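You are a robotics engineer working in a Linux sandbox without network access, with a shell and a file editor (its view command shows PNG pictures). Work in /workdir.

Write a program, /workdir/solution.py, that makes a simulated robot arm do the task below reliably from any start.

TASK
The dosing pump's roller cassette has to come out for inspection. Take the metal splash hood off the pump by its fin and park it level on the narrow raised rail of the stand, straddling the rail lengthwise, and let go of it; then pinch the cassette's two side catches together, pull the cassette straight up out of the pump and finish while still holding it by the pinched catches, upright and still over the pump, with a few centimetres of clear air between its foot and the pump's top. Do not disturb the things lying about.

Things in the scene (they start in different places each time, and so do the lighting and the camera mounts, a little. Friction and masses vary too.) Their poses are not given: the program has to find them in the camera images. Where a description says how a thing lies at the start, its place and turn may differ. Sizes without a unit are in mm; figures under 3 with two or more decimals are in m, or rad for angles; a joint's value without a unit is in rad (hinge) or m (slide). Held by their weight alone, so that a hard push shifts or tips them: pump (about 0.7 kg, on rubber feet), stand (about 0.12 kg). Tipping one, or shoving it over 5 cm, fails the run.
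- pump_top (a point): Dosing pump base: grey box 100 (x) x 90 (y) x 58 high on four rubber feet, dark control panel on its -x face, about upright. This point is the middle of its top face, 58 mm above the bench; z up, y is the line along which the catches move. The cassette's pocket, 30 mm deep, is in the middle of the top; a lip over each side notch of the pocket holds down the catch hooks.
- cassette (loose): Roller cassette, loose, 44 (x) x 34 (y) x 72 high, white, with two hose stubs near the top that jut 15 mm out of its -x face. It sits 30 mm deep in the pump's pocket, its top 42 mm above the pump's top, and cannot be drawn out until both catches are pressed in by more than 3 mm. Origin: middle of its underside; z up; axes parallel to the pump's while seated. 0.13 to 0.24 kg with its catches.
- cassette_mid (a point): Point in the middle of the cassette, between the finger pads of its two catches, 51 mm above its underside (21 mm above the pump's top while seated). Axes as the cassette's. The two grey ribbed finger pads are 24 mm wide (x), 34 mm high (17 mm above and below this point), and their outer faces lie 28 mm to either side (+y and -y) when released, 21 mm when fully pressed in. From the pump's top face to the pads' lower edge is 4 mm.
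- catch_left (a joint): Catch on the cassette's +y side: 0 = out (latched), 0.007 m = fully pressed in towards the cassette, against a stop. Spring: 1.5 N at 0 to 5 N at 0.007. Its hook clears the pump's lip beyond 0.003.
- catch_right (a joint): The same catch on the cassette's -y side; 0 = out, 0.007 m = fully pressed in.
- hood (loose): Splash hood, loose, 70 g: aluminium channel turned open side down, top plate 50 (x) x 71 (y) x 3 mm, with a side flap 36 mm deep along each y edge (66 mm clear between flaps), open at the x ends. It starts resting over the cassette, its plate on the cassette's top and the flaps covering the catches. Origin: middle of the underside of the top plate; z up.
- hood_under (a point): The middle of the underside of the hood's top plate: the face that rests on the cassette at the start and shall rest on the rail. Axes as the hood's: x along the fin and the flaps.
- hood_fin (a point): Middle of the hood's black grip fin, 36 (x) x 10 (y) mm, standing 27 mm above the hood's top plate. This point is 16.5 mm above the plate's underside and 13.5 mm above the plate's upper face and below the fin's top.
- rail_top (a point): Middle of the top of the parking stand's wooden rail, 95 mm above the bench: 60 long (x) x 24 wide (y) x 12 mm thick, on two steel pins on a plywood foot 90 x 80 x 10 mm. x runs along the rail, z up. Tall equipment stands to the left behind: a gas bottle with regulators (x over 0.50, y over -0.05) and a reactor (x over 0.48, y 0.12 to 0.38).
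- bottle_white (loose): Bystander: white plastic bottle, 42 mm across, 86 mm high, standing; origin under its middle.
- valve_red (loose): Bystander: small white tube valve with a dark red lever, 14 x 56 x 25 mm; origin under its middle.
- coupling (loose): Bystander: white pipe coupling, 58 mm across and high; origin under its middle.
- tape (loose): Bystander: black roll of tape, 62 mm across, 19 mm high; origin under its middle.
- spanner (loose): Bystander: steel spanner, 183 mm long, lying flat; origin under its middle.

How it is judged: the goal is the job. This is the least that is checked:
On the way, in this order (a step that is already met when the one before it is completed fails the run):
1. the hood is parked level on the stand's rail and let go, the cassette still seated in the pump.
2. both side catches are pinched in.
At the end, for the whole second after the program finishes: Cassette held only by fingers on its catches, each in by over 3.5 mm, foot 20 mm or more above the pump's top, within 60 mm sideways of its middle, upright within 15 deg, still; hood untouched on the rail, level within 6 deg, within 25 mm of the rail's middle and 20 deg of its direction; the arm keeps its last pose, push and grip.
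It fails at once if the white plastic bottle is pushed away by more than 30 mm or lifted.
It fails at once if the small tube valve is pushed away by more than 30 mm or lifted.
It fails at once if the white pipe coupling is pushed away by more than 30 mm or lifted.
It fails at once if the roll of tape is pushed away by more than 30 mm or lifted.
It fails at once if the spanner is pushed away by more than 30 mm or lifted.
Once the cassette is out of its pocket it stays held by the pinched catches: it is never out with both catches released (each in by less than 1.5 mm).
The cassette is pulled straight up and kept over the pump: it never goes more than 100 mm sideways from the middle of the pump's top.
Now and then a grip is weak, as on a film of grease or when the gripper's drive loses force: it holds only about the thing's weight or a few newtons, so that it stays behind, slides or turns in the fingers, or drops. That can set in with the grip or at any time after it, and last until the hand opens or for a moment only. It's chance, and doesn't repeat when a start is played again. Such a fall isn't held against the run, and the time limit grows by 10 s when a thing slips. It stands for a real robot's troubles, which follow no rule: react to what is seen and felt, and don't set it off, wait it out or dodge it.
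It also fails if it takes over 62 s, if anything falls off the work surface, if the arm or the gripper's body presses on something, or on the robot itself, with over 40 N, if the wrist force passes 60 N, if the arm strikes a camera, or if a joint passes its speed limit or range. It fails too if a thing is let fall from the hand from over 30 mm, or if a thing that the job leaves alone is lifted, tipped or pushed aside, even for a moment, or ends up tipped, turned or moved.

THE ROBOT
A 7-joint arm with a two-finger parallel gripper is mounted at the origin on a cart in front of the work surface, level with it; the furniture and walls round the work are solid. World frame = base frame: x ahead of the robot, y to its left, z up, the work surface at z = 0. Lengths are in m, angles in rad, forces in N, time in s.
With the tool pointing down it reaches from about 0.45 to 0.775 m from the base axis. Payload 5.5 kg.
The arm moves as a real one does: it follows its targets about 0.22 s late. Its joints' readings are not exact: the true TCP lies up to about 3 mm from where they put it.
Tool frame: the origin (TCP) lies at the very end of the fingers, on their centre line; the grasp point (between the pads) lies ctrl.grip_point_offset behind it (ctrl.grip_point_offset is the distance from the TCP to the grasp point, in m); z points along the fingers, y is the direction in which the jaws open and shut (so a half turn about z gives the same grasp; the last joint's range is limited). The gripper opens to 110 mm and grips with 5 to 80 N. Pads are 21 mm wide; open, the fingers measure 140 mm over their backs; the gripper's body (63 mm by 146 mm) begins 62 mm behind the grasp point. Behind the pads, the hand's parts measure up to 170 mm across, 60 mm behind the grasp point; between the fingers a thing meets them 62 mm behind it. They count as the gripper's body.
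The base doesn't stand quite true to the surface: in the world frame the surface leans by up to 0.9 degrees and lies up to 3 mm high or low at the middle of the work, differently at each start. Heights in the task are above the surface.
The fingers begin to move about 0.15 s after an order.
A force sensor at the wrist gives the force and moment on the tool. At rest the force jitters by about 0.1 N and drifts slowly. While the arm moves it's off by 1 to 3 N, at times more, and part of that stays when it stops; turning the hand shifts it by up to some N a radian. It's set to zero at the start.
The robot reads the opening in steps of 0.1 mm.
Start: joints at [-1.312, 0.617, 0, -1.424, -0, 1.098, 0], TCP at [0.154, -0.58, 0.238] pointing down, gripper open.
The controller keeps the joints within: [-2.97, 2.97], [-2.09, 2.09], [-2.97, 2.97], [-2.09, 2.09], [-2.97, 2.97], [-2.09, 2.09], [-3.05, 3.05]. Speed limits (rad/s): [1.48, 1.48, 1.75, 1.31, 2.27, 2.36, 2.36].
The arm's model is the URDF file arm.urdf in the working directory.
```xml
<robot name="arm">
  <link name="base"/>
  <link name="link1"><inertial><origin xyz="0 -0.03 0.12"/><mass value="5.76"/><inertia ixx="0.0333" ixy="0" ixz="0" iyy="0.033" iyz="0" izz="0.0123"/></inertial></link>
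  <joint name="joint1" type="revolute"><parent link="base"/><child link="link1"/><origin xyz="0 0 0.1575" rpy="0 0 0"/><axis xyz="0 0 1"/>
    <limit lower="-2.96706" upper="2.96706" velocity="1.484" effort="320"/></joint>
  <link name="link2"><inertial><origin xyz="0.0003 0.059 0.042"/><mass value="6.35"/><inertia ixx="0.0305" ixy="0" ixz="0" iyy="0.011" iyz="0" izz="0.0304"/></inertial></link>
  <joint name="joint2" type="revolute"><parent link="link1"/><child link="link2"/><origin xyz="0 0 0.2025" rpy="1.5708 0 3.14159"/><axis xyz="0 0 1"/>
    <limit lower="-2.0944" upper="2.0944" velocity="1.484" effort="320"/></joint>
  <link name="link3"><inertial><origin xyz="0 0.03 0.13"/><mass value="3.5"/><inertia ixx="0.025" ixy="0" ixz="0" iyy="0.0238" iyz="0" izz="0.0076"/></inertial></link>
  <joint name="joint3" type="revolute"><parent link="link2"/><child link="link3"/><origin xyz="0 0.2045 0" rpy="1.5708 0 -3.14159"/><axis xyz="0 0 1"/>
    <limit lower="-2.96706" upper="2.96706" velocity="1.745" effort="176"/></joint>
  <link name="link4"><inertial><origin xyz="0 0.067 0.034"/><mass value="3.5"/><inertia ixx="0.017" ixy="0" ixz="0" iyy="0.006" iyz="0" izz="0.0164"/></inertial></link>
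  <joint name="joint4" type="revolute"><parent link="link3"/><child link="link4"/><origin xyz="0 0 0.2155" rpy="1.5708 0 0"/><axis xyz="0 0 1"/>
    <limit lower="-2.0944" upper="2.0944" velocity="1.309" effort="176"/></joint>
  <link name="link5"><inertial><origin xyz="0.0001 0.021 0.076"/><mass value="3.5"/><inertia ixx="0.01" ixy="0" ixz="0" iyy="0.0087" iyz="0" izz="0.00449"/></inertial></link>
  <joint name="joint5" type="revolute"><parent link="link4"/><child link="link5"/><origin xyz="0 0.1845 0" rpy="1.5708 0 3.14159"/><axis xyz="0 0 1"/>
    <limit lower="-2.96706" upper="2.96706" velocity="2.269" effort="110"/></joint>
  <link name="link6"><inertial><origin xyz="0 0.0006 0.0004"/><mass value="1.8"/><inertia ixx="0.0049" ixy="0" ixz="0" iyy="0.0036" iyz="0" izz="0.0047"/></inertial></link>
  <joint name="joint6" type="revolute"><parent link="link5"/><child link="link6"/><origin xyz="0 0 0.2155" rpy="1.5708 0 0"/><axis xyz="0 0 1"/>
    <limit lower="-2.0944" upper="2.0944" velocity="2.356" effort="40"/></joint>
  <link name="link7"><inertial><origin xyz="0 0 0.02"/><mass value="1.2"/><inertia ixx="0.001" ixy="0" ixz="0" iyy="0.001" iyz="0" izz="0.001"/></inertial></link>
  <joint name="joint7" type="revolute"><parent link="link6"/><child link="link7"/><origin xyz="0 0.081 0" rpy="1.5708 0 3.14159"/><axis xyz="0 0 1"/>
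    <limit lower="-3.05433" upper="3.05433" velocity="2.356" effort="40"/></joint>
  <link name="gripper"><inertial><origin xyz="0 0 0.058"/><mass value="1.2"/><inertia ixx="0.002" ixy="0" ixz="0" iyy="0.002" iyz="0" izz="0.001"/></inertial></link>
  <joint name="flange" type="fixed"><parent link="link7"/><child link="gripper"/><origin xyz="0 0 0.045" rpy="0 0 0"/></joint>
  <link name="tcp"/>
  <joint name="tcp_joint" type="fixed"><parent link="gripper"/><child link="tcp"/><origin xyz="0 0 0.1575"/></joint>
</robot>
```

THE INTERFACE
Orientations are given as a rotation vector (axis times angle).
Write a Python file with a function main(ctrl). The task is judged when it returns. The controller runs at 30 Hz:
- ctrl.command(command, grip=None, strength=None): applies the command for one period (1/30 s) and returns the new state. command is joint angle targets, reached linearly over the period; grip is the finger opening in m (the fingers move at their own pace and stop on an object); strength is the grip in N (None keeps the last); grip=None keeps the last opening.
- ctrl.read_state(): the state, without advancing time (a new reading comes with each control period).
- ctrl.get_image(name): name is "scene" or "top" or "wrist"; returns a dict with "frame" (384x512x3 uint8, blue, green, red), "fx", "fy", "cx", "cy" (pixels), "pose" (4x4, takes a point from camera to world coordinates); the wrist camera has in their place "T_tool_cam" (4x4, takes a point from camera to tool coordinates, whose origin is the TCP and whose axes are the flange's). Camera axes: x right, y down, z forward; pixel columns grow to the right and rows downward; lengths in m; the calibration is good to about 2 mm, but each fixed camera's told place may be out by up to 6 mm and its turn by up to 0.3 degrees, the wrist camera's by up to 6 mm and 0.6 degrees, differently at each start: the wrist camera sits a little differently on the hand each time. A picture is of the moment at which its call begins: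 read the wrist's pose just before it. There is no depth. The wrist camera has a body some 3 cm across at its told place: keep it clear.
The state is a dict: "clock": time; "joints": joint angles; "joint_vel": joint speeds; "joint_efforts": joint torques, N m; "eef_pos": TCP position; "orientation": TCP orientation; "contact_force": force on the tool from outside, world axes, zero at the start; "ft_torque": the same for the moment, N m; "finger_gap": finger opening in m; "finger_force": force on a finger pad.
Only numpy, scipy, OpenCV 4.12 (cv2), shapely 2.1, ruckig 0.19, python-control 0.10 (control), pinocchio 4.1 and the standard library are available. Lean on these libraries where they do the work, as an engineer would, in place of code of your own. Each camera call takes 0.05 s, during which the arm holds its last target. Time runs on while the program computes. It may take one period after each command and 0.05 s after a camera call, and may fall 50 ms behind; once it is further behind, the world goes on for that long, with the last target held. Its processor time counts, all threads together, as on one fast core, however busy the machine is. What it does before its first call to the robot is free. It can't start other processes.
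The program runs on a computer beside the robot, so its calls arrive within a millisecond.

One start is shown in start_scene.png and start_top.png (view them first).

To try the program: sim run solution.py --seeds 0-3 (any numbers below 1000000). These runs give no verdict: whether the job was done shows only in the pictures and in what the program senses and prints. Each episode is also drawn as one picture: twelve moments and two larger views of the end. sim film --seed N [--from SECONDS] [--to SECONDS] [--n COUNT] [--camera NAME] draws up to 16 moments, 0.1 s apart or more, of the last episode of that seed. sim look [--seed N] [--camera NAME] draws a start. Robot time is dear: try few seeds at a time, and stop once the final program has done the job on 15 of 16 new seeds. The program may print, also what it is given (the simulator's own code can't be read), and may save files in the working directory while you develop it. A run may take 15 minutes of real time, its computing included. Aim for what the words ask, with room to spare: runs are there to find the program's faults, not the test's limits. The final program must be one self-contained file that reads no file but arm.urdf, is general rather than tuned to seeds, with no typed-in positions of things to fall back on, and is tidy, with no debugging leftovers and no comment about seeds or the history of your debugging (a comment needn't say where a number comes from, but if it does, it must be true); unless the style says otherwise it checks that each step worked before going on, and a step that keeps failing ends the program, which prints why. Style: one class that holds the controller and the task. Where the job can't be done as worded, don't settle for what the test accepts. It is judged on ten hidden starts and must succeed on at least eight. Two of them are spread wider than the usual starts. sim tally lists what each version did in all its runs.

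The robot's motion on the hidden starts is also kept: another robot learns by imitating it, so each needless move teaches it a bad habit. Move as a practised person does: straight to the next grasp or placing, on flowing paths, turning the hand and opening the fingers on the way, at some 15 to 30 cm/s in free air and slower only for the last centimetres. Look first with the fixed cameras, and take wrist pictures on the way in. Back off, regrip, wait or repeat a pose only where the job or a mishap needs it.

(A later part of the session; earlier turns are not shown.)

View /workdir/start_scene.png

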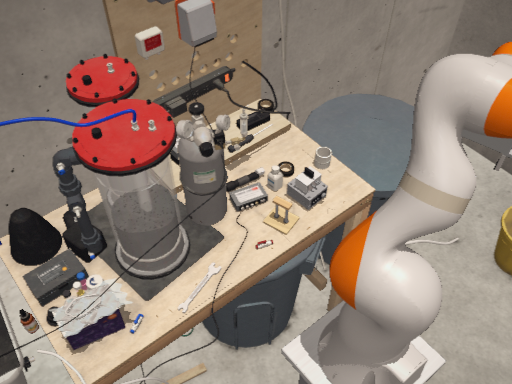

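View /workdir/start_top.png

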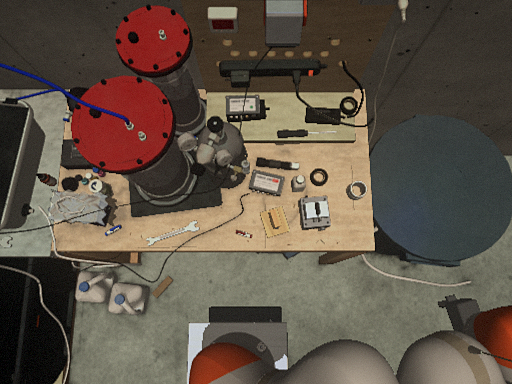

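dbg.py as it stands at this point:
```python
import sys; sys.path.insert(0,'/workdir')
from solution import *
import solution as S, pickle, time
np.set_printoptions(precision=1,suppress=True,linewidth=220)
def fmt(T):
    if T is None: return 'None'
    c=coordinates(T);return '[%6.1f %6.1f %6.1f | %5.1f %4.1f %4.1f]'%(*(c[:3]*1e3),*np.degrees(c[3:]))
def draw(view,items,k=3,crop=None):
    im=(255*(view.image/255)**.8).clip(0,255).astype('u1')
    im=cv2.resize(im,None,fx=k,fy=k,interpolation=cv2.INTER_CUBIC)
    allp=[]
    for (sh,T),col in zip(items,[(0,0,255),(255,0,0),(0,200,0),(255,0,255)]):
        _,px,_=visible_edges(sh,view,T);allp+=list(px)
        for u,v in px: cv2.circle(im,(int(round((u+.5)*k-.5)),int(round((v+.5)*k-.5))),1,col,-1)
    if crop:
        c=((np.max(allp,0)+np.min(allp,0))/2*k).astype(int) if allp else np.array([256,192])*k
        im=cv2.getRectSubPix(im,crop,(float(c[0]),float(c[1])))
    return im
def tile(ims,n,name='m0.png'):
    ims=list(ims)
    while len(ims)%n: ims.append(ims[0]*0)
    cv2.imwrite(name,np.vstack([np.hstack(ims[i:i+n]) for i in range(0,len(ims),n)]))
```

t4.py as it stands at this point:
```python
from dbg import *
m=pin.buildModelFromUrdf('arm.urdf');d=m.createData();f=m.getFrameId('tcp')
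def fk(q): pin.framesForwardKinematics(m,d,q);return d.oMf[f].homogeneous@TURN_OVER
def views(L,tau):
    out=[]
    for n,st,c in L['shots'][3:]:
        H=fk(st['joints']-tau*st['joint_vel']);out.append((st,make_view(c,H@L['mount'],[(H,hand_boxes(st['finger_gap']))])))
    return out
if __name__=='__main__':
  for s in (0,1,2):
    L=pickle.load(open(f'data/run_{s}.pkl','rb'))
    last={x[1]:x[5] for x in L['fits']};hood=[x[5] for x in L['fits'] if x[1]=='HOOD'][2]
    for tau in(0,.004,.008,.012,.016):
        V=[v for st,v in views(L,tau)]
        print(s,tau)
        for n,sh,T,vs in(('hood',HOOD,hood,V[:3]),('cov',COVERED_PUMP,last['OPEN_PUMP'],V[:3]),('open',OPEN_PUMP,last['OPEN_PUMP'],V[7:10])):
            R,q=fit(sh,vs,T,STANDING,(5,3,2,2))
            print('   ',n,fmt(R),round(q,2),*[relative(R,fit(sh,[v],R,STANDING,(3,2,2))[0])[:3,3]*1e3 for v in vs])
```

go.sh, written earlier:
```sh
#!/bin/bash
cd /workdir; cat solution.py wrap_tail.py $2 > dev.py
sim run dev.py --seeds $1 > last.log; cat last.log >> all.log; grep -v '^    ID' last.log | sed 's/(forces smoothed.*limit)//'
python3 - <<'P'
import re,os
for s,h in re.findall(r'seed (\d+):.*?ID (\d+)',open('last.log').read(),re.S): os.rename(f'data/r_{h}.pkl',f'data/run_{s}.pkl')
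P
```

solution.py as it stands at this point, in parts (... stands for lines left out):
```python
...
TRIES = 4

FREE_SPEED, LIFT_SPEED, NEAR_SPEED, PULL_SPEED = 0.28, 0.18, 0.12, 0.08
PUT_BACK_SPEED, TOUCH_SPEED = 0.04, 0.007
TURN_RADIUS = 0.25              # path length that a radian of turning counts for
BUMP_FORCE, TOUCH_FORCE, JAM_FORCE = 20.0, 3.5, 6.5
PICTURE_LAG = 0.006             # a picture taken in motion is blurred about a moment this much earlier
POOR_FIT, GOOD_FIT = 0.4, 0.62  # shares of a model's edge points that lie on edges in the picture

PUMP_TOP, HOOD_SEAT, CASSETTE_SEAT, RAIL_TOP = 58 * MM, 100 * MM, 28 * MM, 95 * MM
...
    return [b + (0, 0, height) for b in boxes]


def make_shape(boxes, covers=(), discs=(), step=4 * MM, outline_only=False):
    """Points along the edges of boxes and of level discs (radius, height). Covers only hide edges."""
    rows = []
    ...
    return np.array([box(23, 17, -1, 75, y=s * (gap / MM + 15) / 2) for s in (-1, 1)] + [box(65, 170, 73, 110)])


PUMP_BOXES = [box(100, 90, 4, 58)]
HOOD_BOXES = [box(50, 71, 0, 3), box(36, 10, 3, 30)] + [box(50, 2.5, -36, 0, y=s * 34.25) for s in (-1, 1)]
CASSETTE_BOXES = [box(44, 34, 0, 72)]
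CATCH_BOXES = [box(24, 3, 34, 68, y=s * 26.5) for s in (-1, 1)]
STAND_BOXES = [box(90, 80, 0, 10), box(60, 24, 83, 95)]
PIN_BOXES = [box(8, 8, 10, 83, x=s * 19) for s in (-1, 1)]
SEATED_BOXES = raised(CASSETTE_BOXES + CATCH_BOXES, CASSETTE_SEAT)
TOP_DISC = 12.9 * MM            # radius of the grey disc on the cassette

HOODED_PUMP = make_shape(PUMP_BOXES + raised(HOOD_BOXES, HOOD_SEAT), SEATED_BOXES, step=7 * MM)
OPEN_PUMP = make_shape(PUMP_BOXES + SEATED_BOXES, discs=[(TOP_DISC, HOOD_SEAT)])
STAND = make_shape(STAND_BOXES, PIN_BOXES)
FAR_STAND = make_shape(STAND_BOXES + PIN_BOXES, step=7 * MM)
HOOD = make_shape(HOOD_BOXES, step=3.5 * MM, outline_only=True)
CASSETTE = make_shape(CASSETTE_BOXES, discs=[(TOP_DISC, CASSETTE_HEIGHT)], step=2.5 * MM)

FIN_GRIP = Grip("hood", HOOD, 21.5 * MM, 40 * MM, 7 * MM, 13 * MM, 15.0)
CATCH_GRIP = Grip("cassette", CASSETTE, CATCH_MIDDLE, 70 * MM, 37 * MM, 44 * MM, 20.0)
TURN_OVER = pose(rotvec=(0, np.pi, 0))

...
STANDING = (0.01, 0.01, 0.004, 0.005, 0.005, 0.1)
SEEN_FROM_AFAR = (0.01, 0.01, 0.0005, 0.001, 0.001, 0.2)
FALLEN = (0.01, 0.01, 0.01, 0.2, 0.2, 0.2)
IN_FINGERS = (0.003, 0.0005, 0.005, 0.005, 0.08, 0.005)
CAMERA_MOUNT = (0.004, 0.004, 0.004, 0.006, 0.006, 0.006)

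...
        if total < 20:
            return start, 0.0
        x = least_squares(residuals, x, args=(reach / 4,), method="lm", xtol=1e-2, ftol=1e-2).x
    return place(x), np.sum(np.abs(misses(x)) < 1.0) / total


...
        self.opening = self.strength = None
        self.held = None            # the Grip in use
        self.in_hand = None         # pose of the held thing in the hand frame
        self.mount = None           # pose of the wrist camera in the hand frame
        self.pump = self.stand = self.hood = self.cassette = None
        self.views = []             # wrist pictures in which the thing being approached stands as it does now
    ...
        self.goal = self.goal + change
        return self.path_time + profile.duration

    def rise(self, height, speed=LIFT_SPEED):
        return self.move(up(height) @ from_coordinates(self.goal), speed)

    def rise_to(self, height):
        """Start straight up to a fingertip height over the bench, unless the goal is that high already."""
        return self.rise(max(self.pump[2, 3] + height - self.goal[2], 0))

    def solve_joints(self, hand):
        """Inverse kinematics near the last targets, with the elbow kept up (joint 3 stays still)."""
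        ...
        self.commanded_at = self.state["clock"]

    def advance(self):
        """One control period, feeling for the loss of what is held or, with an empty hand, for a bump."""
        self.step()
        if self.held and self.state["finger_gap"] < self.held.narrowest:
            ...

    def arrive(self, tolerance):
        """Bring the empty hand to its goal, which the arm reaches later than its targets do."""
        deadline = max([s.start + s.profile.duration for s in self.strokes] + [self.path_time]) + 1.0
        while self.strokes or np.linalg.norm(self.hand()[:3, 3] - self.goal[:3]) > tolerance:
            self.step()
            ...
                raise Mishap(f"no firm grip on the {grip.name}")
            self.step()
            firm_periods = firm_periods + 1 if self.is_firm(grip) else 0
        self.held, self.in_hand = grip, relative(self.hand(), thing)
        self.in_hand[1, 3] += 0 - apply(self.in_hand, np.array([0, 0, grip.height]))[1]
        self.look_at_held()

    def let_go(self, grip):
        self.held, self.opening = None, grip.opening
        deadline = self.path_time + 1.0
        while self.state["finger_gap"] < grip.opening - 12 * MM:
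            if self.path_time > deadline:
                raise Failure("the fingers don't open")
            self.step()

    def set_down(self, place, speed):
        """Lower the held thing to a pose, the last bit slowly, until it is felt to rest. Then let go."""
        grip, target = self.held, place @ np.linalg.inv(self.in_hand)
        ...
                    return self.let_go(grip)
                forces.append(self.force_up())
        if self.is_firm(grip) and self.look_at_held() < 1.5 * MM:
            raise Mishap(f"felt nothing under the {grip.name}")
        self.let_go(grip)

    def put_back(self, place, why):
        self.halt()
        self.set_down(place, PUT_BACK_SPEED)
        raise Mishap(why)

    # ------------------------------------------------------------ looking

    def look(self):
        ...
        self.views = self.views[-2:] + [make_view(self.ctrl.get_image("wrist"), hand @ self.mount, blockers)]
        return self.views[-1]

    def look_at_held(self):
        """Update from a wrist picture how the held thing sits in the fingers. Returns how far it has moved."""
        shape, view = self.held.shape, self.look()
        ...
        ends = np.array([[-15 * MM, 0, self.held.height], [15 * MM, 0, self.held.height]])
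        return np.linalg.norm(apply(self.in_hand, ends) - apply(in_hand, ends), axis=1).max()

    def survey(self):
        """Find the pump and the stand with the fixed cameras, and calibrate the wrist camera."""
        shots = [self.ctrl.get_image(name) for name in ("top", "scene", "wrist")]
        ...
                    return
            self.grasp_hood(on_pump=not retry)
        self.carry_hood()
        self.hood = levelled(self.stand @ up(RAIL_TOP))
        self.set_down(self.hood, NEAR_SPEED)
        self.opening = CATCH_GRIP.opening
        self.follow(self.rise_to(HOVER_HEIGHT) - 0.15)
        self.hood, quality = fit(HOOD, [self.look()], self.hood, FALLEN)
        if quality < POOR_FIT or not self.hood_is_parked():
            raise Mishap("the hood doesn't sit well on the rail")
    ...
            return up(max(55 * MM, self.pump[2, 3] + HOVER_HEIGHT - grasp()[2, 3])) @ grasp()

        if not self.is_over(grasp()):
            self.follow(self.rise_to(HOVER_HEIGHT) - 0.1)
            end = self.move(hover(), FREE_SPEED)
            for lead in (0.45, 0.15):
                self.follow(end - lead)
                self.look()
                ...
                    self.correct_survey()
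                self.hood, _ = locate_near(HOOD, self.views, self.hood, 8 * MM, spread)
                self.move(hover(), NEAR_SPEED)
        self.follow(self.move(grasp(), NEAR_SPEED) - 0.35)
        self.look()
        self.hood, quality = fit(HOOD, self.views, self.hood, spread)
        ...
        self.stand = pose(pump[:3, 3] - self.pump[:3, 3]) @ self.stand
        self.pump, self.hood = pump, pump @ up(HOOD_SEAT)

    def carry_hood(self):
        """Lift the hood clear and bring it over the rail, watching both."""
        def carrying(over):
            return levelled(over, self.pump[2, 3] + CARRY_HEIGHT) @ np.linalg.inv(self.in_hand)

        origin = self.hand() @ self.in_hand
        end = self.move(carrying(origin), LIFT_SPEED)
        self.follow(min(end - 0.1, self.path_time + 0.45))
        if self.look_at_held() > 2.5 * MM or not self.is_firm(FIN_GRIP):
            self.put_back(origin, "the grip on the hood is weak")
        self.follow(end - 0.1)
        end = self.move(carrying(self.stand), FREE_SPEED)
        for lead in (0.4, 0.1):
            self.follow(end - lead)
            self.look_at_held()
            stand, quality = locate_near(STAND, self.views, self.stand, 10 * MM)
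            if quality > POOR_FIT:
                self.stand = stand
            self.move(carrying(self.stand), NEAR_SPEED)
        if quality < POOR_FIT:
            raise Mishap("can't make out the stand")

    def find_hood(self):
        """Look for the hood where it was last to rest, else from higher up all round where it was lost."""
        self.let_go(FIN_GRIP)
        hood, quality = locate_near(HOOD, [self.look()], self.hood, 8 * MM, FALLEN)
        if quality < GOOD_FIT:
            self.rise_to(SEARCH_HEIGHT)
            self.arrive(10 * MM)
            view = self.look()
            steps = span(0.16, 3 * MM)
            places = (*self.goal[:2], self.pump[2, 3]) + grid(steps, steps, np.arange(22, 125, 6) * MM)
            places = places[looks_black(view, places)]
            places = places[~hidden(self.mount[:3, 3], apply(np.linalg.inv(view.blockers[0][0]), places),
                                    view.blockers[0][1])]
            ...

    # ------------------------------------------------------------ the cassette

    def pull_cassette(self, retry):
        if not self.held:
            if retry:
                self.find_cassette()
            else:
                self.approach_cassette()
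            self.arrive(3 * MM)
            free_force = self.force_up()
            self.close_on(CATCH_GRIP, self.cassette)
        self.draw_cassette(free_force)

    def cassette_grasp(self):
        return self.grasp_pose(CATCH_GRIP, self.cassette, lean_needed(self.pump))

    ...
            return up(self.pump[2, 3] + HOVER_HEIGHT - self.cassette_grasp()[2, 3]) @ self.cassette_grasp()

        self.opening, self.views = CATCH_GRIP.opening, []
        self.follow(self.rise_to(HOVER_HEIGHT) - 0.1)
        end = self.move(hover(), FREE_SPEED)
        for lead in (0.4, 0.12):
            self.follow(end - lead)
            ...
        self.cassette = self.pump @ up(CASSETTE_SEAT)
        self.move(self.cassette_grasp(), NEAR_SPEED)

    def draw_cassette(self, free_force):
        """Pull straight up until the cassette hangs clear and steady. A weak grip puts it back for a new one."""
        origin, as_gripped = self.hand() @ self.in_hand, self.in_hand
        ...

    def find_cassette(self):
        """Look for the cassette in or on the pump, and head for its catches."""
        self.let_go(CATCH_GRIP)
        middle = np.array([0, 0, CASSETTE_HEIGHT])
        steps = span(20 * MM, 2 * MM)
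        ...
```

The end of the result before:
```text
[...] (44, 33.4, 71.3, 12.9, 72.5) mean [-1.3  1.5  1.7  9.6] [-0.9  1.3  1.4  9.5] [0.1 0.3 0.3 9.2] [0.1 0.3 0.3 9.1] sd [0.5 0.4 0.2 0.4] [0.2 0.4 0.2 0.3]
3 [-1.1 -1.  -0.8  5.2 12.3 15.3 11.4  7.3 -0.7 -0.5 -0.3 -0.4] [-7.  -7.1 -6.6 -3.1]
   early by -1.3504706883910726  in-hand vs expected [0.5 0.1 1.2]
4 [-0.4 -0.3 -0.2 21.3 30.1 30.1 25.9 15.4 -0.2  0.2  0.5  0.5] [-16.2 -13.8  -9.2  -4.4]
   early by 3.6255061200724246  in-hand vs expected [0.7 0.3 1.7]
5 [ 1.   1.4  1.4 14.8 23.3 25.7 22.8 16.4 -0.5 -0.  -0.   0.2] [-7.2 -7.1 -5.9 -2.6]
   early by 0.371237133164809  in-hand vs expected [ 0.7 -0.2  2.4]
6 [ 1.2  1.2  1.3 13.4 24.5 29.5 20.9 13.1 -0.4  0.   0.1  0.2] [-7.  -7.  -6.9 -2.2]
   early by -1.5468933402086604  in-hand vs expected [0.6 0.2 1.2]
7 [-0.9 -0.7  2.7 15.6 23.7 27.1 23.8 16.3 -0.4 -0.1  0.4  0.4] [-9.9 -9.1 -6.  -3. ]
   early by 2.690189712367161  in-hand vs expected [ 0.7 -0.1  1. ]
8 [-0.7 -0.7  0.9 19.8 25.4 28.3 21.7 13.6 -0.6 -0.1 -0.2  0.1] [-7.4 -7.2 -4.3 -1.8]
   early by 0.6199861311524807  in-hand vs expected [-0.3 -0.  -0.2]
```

```bash
cd /workdir; cat > t6.py <<'E'
from dbg import *
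from t4 import views
data=[]
for s in range(9):
    L=pickle.load(open(f'data/run_{s}.pkl','rb'));st=L['states'];i=next(i for i,x in enumerate(st) if 'let_go' in x['where'])
    F=[f for f in L['fits'] if f[0]<st[i]['clock']];sf=[f for f in F if f[1]=='STAND'];ih=[f for f in F if f[1]=='HOOD'][-1][5]
    vs=[v for x,v in views(L,.006) if x['clock']<=sf[-1][0]+.01][-3:]
    for v in vs: v.blockers.append((v.blockers[0][0]@ih,HOOD.solids))
    truth=st[i-1]['eef_pos'][2]+ih[2,3]-.095+st[i-1]['contact_force'][2]/50e3
    data.append((sf[-1][5],vs,truth))
V={'now':STAND,'outline':make_shape(STAND_BOXES,PIN_BOXES,outline_only=True),
'shrunk':make_shape([box(89.4,79.4,.3,9.7),box(59.2,23.2,83.4,94.6)],PIN_BOXES),
'shrunk outline':make_shape([box(89.4,79.4,.3,9.7),box(59.2,23.2,83.4,94.6)],PIN_BOXES,outline_only=True),
'flatfoot':make_shape([box(89.4,79.4,9.7,9.8),box(59.2,23.2,83.4,94.6)],PIN_BOXES,outline_only=True),
'dense rail':make_shape([box(89.4,79.4,9.7,9.8)]+2*[box(59.2,23.2,83.4,94.6)],PIN_BOXES),
}
for n,sh in V.items():
    R=np.array([(lambda r:((r[0][2,3]-t)*1e3,r[1]*10))(locate_near(sh,vs,T,.006)) for T,vs,t in data]);print(f'{n:15s}',R[:,0],R[:,0].mean().round(1),R[:,0].std().round(1),R[:,1])
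tile([draw(v,[(STAND,data[s][0])],crop=(520,480)) for s in(4,7,5) for v in data[s][1]],3)
E
python3 t6.py
```

View /workdir/m0.png

```text
now             [-0.7 -1.8 -2.1  1.2 -3.7 -1.7  1.4 -1.5 -1.3] -1.1 1.5 [7.6 6.8 8.4 7.4 8.1 7.3 7.8 6.4 7.1]
outline         [-1.9 -3.1 -3.1  1.1 -3.3 -2.9  3.  -1.1 -1.3] -1.4 2.1 [8.2 6.8 7.5 7.  8.5 7.4 8.3 6.4 6.3]
shrunk          [ 0.9 -0.6 -1.1  1.7 -2.9  1.1  2.6  1.3  0.1] 0.4 1.6 [8.4 7.3 9.1 8.9 8.9 7.9 8.8 7.2 8. ]
shrunk outline  [ 0.5 -1.1 -1.2  1.5 -2.5  0.   3.9  2.6  1. ] 0.5 1.9 [8.7 7.6 8.6 9.3 8.3 7.8 9.1 7.7 8.8]
flatfoot        [ 0.6 -1.1 -1.4  1.4 -3.1  0.1  2.3  2.  -0.2] 0.1 1.6 [8.7 8.1 9.4 9.1 9.3 8.4 8.7 8.  7.6]
dense rail      [ 0.7 -0.7 -1.3  1.5 -3.   1.1  1.9  0.7 -0.5] 0.0 1.5 [8.6 8.3 9.  8.7 9.1 8.5 9.2 8.4 7.9]
```

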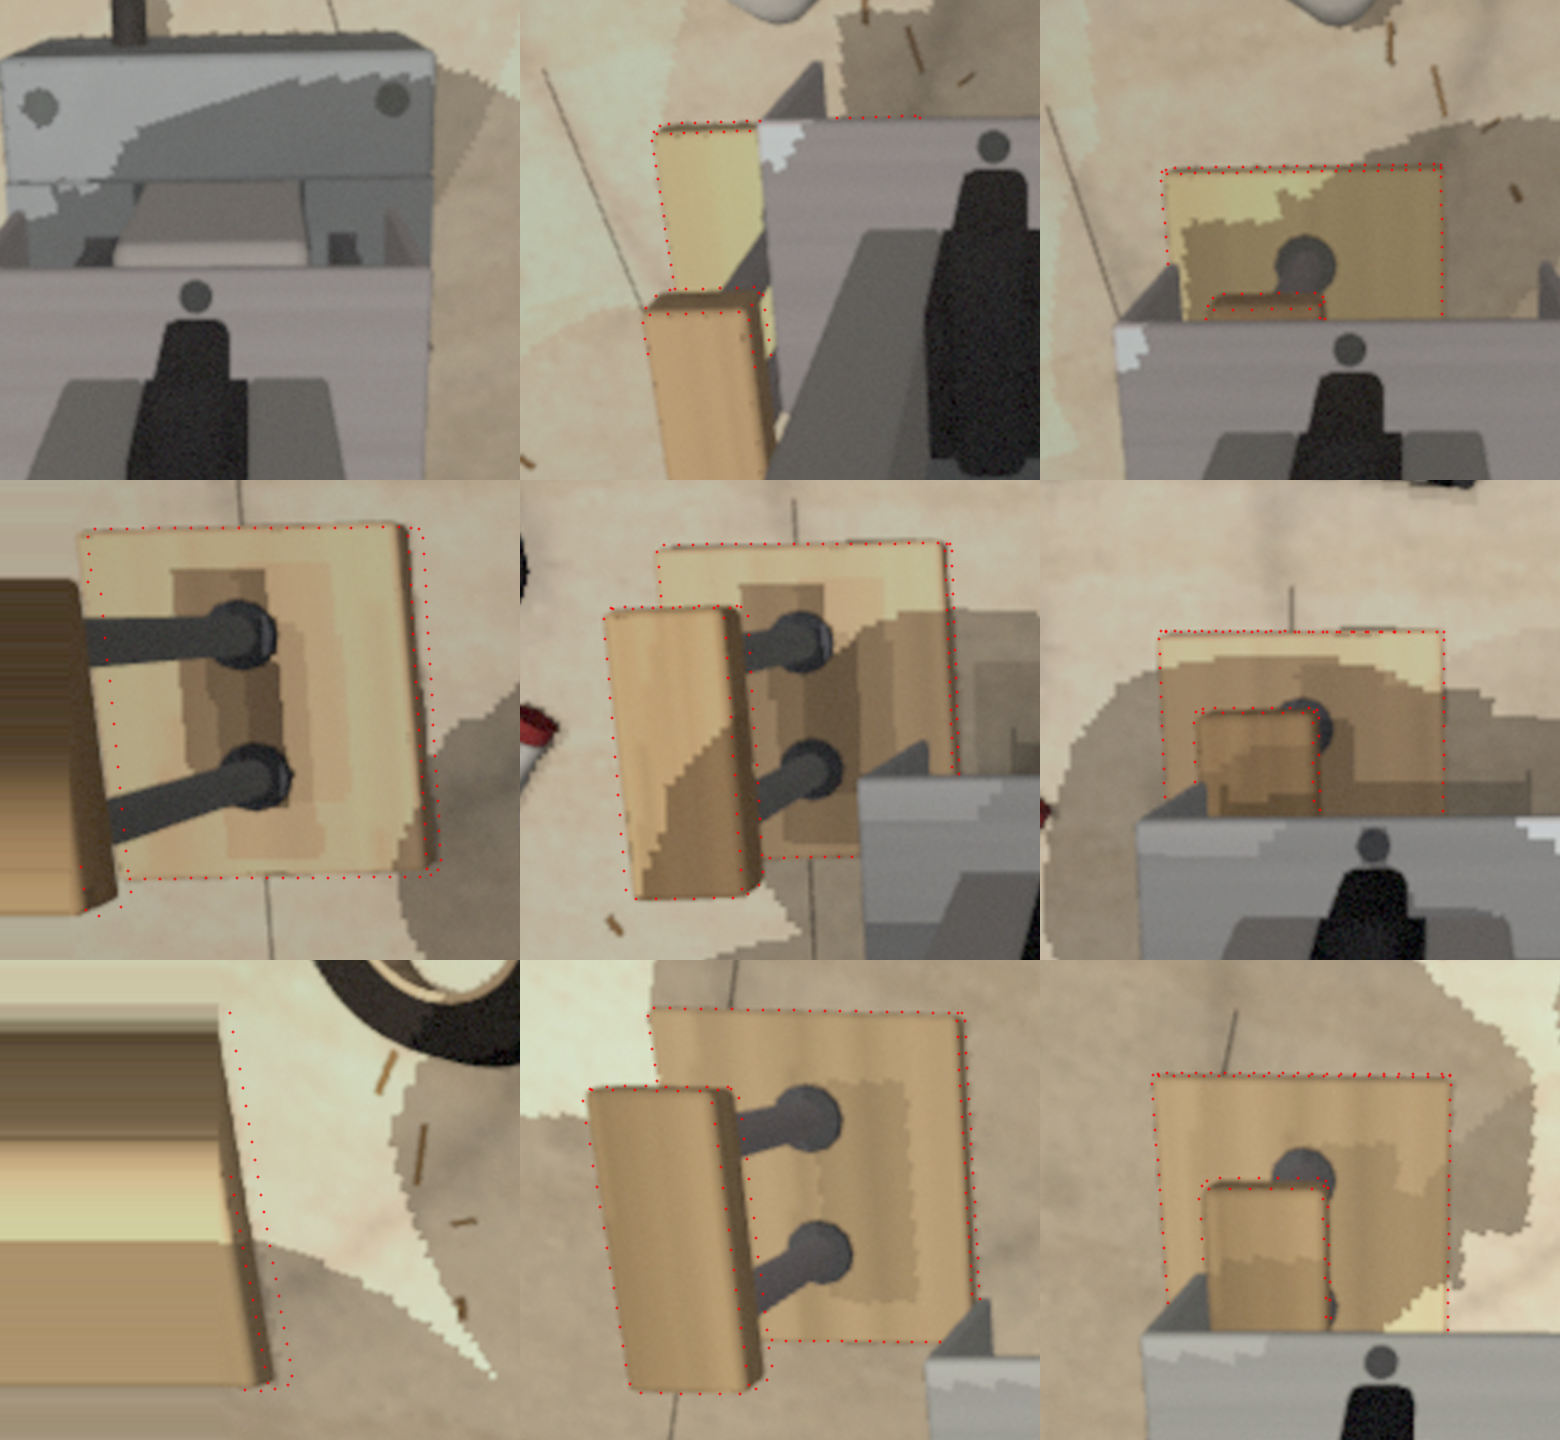

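```bash
cd /workdir; python3 - <<'E'
s=open('solution.py').read()
def rep(a,b):
    global s
    assert s.count(a)==1,a
    s=s.replace(a,b)
def between(a,b,new):
    global s
    i=s.index(a);j=s.index(b,i);s=s[:i]+new+s[j:]
rep('0.04, 0.007','0.04, 0.006')
rep("POOR_FIT, GOOD_FIT","SLIP_PIXELS = 3.0               # a held thing whose outline moves this far in the picture has slipped\nPOOR_FIT, GOOD_FIT")
rep('''def make_shape(''','''def rounded(boxes):
    """Boxes with rounded edges show an outline a little inside their nominal size."""
    return [b + 0.3 * MM * np.array([[1], [-1]]) for b in boxes]


def make_shape(''')
rep("CASSETTE_BOXES = [box(44, 34, 0, 72)]","CASSETTE_BOXES = rounded([box(44, 34, 0, 72)])")
rep("STAND_BOXES = [box(90, 80, 0, 10), box(60, 24, 83, 95)]","STAND_BOXES = rounded([box(90, 80, 0, 10), box(60, 24, 83, 95)])")
rep("PUMP_BOXES = [box(100, 90, 4, 58)]","PUMP_BOXES = rounded([box(100, 90, 4, 58)])")
rep("TOP_DISC = 12.9 * MM            # radius of the grey disc on the cassette","DISC_RADIUS, DISC_TOP = 12.9 * MM, 72.6 * MM        # the grey disc on the cassette")
rep("[(TOP_DISC, HOOD_SEAT)]","[(DISC_RADIUS, CASSETTE_SEAT + DISC_TOP)]")
rep("CASSETTE = make_shape(CASSETTE_BOXES, discs=[(TOP_DISC, CASSETTE_HEIGHT)], step=2.5 * MM)",
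"""HELD_CASSETTE = make_shape(CASSETTE_BOXES, discs=[(DISC_RADIUS, DISC_TOP)], step=2.5 * MM)
LOOSE_CASSETTE = make_shape(CASSETTE_BOXES + CATCH_BOXES, discs=[(DISC_RADIUS, DISC_TOP)], step=3 * MM)""")
rep('Grip("cassette", CASSETTE,','Grip("cassette", HELD_CASSETTE,')
rep('13 * MM, 15.0)','13 * MM, 12.0)')
rep("IN_FINGERS = ","IN_POCKET = (0.001, 0.001, 0.005, 0.02, 0.02, 0.02)\nAS_GRIPPED = (0.001, 0.0005, 0.002, 0.005, 0.005, 0.005)\nIN_FINGERS = ")
rep("np.sum(np.abs(misses(x)) < 1.0) / total","np.sum(np.abs(misses(x)) < 1.0) / max(total, 60)")
rep('''    def rise(self''','''    def strokes_end(self):
        return max([s.start + s.profile.duration for s in self.strokes] + [self.path_time])

    def rise(self''')
rep("deadline = max([s.start + s.profile.duration for s in self.strokes] + [self.path_time]) + 1.0","deadline = self.strokes_end() + 1.0")
rep('''feeling for the loss of what is held or, with an empty hand, for a bump."""''','''feeling for the loss of what is held."""''')
rep('''        self.held, self.in_hand = grip, relative(self.hand(), thing)
        self.in_hand[1, 3] += 0 - apply(self.in_hand, np.array([0, 0, grip.height]))[1]
        self.look_at_held()
''','''        x, _, z, _, pitch, _ = coordinates(relative(self.hand(), thing))
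        self.held, self.in_hand = grip, pose((x, 0, z), (0, pitch, 0))
        self.in_hand, _ = fit(grip.shape, [self.look_into_hand()], self.in_hand, AS_GRIPPED)
''')
between('    def set_down(','    # ------------------------------------------------------------ looking','''    def lower_towards(self, place, speed, height=4.5 * MM):
        return self.move(up(height) @ place @ np.linalg.inv(self.in_hand), speed)

    def set_down(self, place, speed):
        """Lower the held thing to a pose, the last bit slowly, until it is felt to rest. Then let go."""
        grip, forces = self.held, [self.force_up()]

        def touches(until):
            while self.path_time < until:
                self.advance()
                if self.force_up() > np.median(forces[-15:]) + TOUCH_FORCE:
                    return True
                forces.append(self.force_up())
            return False

        self.lower_towards(place, speed)
        if touches(self.strokes_end()) or touches(self.lower_towards(place, TOUCH_SPEED, -6 * MM)):
            self.halt()
            self.goal[2] += 0.8 * MM
        elif self.is_firm(grip) and not self.has_slipped():
            raise Mishap(f"felt nothing under the {grip.name}")
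        self.let_go(grip)

    def put_back(self, place, why):
        """Return a badly held thing to where it came from, for a new grip."""
        self.halt()
        self.set_down(place, PUT_BACK_SPEED)
        raise Mishap(why)

''')
between('    def look_at_held(','    def survey(','''    def look_into_hand(self):
        """Take a wrist picture and return it as a view in the hand frame."""
        view = self.look()
        hand, fingers = view.blockers[0]
        return view._replace(pose=self.mount,
                             blockers=[(np.eye(4), fingers), (relative(hand, self.pump), np.array(PUMP_BOXES))])

    def has_slipped(self):
        """Whether a new picture shows the held thing shifted in the fingers. If so, its new pose is kept."""
        shape, view = self.held.shape, self.look_into_hand()
        T, quality = fit(shape, [view], self.in_hand, IN_FINGERS)
        if quality < 0.75:
            middle = np.array([0, 0, self.held.height])
            places = apply(self.in_hand, middle) + grid(span(6 * MM, 1.5 * MM), [0], np.arange(-30, 12, 1.5) * MM)
            starts = search(shape, [view], places, turns([0], span(20, 5)) @ self.in_hand[:3, :3], 1.5, middle, 2)
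            other, other_quality = best_fit(shape, [view], starts, IN_FINGERS)
            if other_quality > quality + 0.1:
                T, quality = other, other_quality
        points, pixels, normals = visible_edges(shape, view, T)
        if quality < POOR_FIT or not len(points):
            return False
        shifts = np.abs(((project(view, apply(self.in_hand, points)) - pixels) * normals).sum(1))
        if np.percentile(shifts, 85) < SLIP_PIXELS:
            return False
        self.in_hand = T
        return True

''')
rep('''        self.hood = levelled(self.stand @ up(RAIL_TOP))
        self.set_down(self.hood, NEAR_SPEED)
        self.opening = CATCH_GRIP.opening
        self.follow(self.rise_to(HOVER_HEIGHT) - 0.15)
''','''        self.set_down(self.hood, NEAR_SPEED)
        self.follow(self.rise_to(HOVER_HEIGHT) - 0.3)
''')
rep('''            for lead in (0.45, 0.15):''','''            for lead in (0.5, 0.28):''')
rep("self.follow(self.move(grasp(), NEAR_SPEED) - 0.35)","self.follow(self.move(grasp(), NEAR_SPEED) - 0.3)")
between('    def carry_hood(','    def find_hood(','''    def carry_hood(self):
        """Lift the hood clear, bring it over the rail and start down, watching both."""
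        def carrying(over):
            return levelled(over, self.pump[2, 3] + CARRY_HEIGHT) @ np.linalg.inv(self.in_hand)

        def sight_stand():
            self.has_slipped()
            stand, quality = locate_near(STAND, self.views, self.stand, 10 * MM)
            if quality > POOR_FIT:
                self.stand = stand
            return quality > POOR_FIT

        origin = self.hand() @ self.in_hand
        end = self.move(carrying(origin), LIFT_SPEED)
        self.follow(min(end - 0.28, self.path_time + 0.45))
        if self.has_slipped() or not self.is_firm(FIN_GRIP):
            self.put_back(origin, "the grip on the hood is weak")
        self.follow(end - 0.28)
        end = self.move(carrying(self.stand), FREE_SPEED)
        for lead in (0.55, 0.3):
            self.follow(end - lead)
            seen = sight_stand()
            self.move(carrying(self.stand), NEAR_SPEED)
        if not seen:
            self.follow(end + 0.1)
            if not sight_stand():
                raise Mishap("can't make out the stand")
        self.hood = levelled(self.stand @ up(RAIL_TOP))
        self.follow(self.lower_towards(self.hood, NEAR_SPEED) - 0.4)
        sight_stand()
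        self.hood = levelled(self.stand @ up(RAIL_TOP))

''')
between('    def pull_cassette(','    def cassette_grasp(','''    def pull_cassette(self, retry):
        if not self.held:
            if retry:
                self.find_cassette()
            else:
                self.approach_cassette()
            self.arrive(3 * MM)
            self.unloaded_force = self.force_up()
            self.close_on(CATCH_GRIP, self.cassette)
        self.draw_cassette()

''')
rep("        self.mount = None ","        self.unloaded_force = 0.0\n        self.mount = None ")
rep('''        self.follow(self.rise_to(HOVER_HEIGHT) - 0.1)
        end = self.move(hover(), FREE_SPEED)
        for lead in (0.4, 0.12):''','''        self.follow(self.rise_to(HOVER_HEIGHT) - 0.1)
        end = self.move(hover(), FREE_SPEED)
        for lead in (0.5, 0.28):''')
between('    def draw_cassette(','def main(','''    def draw_cassette(self):
        """Pull straight up until the cassette hangs clear and steady. A weak grip puts it back for a new one."""
        def hang():
            cassette = from_coordinates(self.goal) @ self.in_hand
            return levelled(cassette, self.pump[2, 3] + PUMP_TOP + CLEAR_AIR) @ np.linalg.inv(self.in_hand)

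        origin = self.hand() @ self.in_hand
        end = self.move(hang(), PULL_SPEED) + 0.35
        next_look, forces, slipped_before = self.path_time + 0.35, [], False
        while True:
            self.advance()
            forces.append(self.force_up() - self.unloaded_force)
            if not self.is_firm(CATCH_GRIP):
                self.put_back(origin, "the pinch on the catches has weakened")
            if max(forces[-5:]) < -JAM_FORCE:
                self.put_back(origin, "the cassette sticks in the pump")
            if self.path_time < next_look:
                continue
            if self.has_slipped():
                in_pocket = relative(self.pump, self.hand() @ self.in_hand)[2, 3] < PUMP_TOP - 8 * MM
                slid = -self.ctrl.grip_point_offset - apply(self.in_hand, np.array([0, 0, CATCH_MIDDLE]))[2]
                if in_pocket or slipped_before:
                    self.put_back(origin, "the cassette slides in the fingers")
                slipped_before = True
                end = self.move(hang(), PULL_SPEED) + 0.6
            elif self.path_time >= end:
                return
            next_look = min(self.path_time + 0.35, end)

    def find_cassette(self):
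        """Look for the cassette in the pocket, else from higher up all over the pump, and head for its catches."""
        def view_of_pump():
            view = self.look()
            return view._replace(blockers=view.blockers + [(self.pump, np.array(PUMP_BOXES))])

        self.let_go(CATCH_GRIP)
        top, heights = np.array([0, 0, CASSETTE_HEIGHT]), HOOD_SEAT + np.arange(-2, 34, 1.5) * MM
        views = [view_of_pump()]
        starts = search(LOOSE_CASSETTE, views, apply(self.pump, grid(span(2 * MM, MM), span(2 * MM, MM), heights)),
                        self.pump[None, :3, :3], 2.0, top, count=2)
        self.cassette, quality = best_fit(LOOSE_CASSETTE, views, starts, IN_POCKET)
        if quality < GOOD_FIT or not self.is_over(self.cassette_grasp()):
            self.follow(self.rise_to(HOVER_HEIGHT + 30 * MM) - 0.2)
            self.move(levelled(self.pump @ up(HOVER_HEIGHT + 30 * MM)), FREE_SPEED)
            self.arrive(5 * MM)
            views = [view_of_pump()]
            steps = span(40 * MM, 2.5 * MM)
            starts = search(LOOSE_CASSETTE, views, apply(self.pump, grid(steps, steps, heights[::3])),
                            turns([-10, 0, 10], span(20, 10), span(20, 10)) @ self.pump[:3, :3], 2.0, top, count=5)
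            self.cassette, quality = best_fit(LOOSE_CASSETTE, views, starts, FALLEN)
            if quality < POOR_FIT:
                raise Mishap("can't find the cassette standing in or on the pump")
            self.follow(self.move(self.cassette_grasp() @ up(45 * MM), NEAR_SPEED))
            self.cassette, _ = fit(LOOSE_CASSETTE, views + [view_of_pump()], self.cassette, FALLEN)
        self.move(self.cassette_grasp(), PULL_SPEED)


''')
rep('''                slid = -self.ctrl.grip_point_offset - apply(self.in_hand, np.array([0, 0, CATCH_MIDDLE]))[2]
''','')
# release the hood straight to the opening that the cassette needs
rep("def set_down(self, place, speed):","def set_down(self, place, speed, opening):")
rep('''            raise Mishap(f"felt nothing under the {grip.name}")
        self.let_go(grip)''','''            raise Mishap(f"felt nothing under the {grip.name}")
        self.let_go(opening)''')
rep("self.set_down(place, PUT_BACK_SPEED)","self.set_down(place, PUT_BACK_SPEED, self.held.opening)")
rep("self.set_down(self.hood, NEAR_SPEED)","self.set_down(self.hood, NEAR_SPEED, CATCH_GRIP.opening)")
rep('''    def let_go(self, grip):
        self.held, self.opening = None, grip.opening''','''    def let_go(self, opening):
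        self.held, self.opening = None, opening''')
rep('''< grip.opening - 12 * MM:''','''< opening - 10 * MM:''')
rep("self.let_go(FIN_GRIP)","self.let_go(FIN_GRIP.opening)");rep("self.let_go(CATCH_GRIP)","self.let_go(CATCH_GRIP.opening)")
rep('''unless the goal is that high already."""
        return self.rise(max(self.pump[2, 3] + height - self.goal[2], 0))''','''unless the goal is that high already."""
        lack = self.pump[2, 3] + height - self.goal[2]
        return self.rise(lack) if lack > MM else self.path_time''')
open('solution.py','w').write(s)
E
cat >> wrap_tail.py <<'E'
_pc=np.percentile
class _NP:
    def __getattr__(s,k): return getattr(_np,k)
    def percentile(s,a,q):
        r=_pc(a,q)
        if q==85: _LOG['events'].append((_C.t,round(float(r),1)))
        return r
_np=np;np=_NP()
E
echo "    print('   shifts',[e[1] for e in L['events']])" >> rep.py
cat > summ.py <<'E'
from dbg import *
for s in sys.argv[1:]:
    L=pickle.load(open(f'data/run_{s}.pkl','rb'));st=L['states'];q={}
    for f in L['fits']:
        if f[0]>0: q.setdefault(f[1],[]).append(f[6])
    F=lambda k:max([np.linalg.norm(x['contact_force']) for x in st if k in x['where']]+[0])
    H=lambda k:max([np.linalg.norm(x['contact_force'][:2]) for x in st if k in x['where']]+[0])
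    pull=min([x['contact_force'][2] for x in st if 'draw' in x['where']]+[0])
    sd=sum('set_down' in x['where'] for x in st)/30
    print(s,'shift',[e[1] for e in L['events']],'minq',{k[:6]:round(float(min(v)),2) for k,v in q.items()},f"Fset {F('set_down'):.0f} tset {sd:.1f} Fpinch {F('pull_cassette/close'):.0f} Hlift {H('carry'):.1f} Hpull {H('draw'):.1f} pull {pull:.1f}")
E
./go.sh 10-17 | grep -v drawn; python3 summ.py 10 11 12 13 14 15 16 17
```

```text
seed 10: ran (12.51 s, 0.24 s of it while the program computed)
  peaks : {'wrist_N': 19.41, 'joint_speed': 0.62}
  printed:
    Done: the hood is parked and the cassette is held clear of the pump.
seed 11: ran (13.85 s, 0.15 s of it while the program computed)
  peaks : {'wrist_N': 13.86, 'joint_speed': 0.4}
  printed:
    3.9 s: the grip on the hood is weak
    Done: the hood is parked and the cassette is held clear of the pump.
seed 12: ran (11.86 s, 0.17 s of it while the program computed)
  peaks : {'wrist_N': 20.16, 'joint_speed': 0.38}
  printed:
    Done: the hood is parked and the cassette is held clear of the pump.
seed 13: ran (11.47 s, 0.12 s of it while the program computed)
  peaks : {'wrist_N': 15.15, 'joint_speed': 0.41}
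  printed:
    Done: the hood is parked and the cassette is held clear of the pump.
seed 14: ran (13.24 s, 0.14 s of it while the program computed)
  peaks : {'wrist_N': 22.57, 'joint_speed': 0.57}
  printed:
    Done: the hood is parked and the cassette is held clear of the pump.
seed 15: ran (13.22 s, 0.1 s of it while the program computed)
  peaks : {'wrist_N': 22.74, 'joint_speed': 0.55}
  printed:
    Done: the hood is parked and the cassette is held clear of the pump.
seed 16: ran (12.09 s, 0.12 s of it while the program computed)
  peaks : {'wrist_N': 18.75, 'joint_speed': 0.45}
  printed:
    Done: the hood is parked and the cassette is held clear of the pump.
seed 17: ran (12.74 s, 0.26 s of it while the program computed)
  peaks : {'wrist_N': 19.13, 'joint_speed': 0.54}
  printed:
    Done: the hood is parked and the cassette is held clear of the pump.
8 run
10 shift [0.4, 0.2, 0.3, 0.3, 0.7, 0.4, 0.4, 0.4] minq {'HOODED': 0.54, 'HOOD': 0.83, 'STAND': 0.83, 'OPEN_P': 0.74, 'HELD_C': 0.9} Fset 22 tset 1.7 Fpinch 19 Hlift 4.5 Hpull 3.2 pull -2.9
11 shift [3.8, 0.6, 0.3, 0.5, 0.5, 1.0, 1.1, 0.9, 0.9] minq {'HOODED': 0.52, 'HOOD': 0.41, 'STAND': 0.68, 'OPEN_P': 0.44, 'HELD_C': 0.75} Fset 8 tset 2.3 Fpinch 16 Hlift 3.9 Hpull 2.6 pull -3.1
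12 shift [1.0, 0.5, 0.6, 0.6, 0.6, 0.7, 0.6, 0.5, 0.5] minq {'HOODED': 0.49, 'HOOD': 0.63, 'STAND': 0.78, 'OPEN_P': 0.65, 'HELD_C': 0.85} Fset 17 tset 1.5 Fpinch 25 Hlift 3.4 Hpull 5.3 pull -2.3
13 shift [0.1, 0.2, 0.1, 0.2, 0.6, 0.4, 0.4, 0.5, 0.5] minq {'HOODED': 0.53, 'HOOD': 0.66, 'STAND': 0.67, 'OPEN_P': 0.67, 'HELD_C': 0.9} Fset 19 tset 1.6 Fpinch 21 Hlift 3.9 Hpull 2.4 pull -3.3
14 shift [0.4, 0.5, 0.6, 0.6, 0.9, 0.5, 0.5, 0.6] minq {'HOODED': 0.56, 'HOOD': 0.63, 'STAND': 0.64, 'OPEN_P': 0.69, 'HELD_C': 0.92} Fset 14 tset 1.6 Fpinch 25 Hlift 3.1 Hpull 4.9 pull -3.5
15 shift [0.4, 0.2, 0.3, 0.3, 0.7, 0.5, 0.7, 0.7, 0.7] minq {'HOODED': 0.56, 'HOOD': 0.5, 'STAND': 0.57, 'OPEN_P': 0.59, 'HELD_C': 0.85} Fset 13 tset 1.5 Fpinch 28 Hlift 3.1 Hpull 6.0 pull -2.6
16 shift [0.2, 0.3, 0.3, 0.4, 0.9, 0.7, 0.7, 0.8] minq {'HOODED': 0.61, 'HOOD': 0.65, 'STAND': 0.8, 'OPEN_P': 0.71, 'HELD_C': 0.71} Fset 18 tset 1.7 Fpinch 25 Hlift 2.4 Hpull 6.3 pull -3.9
17 shift [0.2, 0.3, 0.2, 0.3, 0.7, 0.5, 0.6, 0.6, 0.6] minq {'HOODED': 0.67, 'HOOD': 0.78, 'STAND': 0.85, 'OPEN_P': 0.74, 'HELD_C': 0.46} Fset 23 tset 1.9 Fpinch 22 Hlift 3.6 Hpull 3.7 pull -2.9
```

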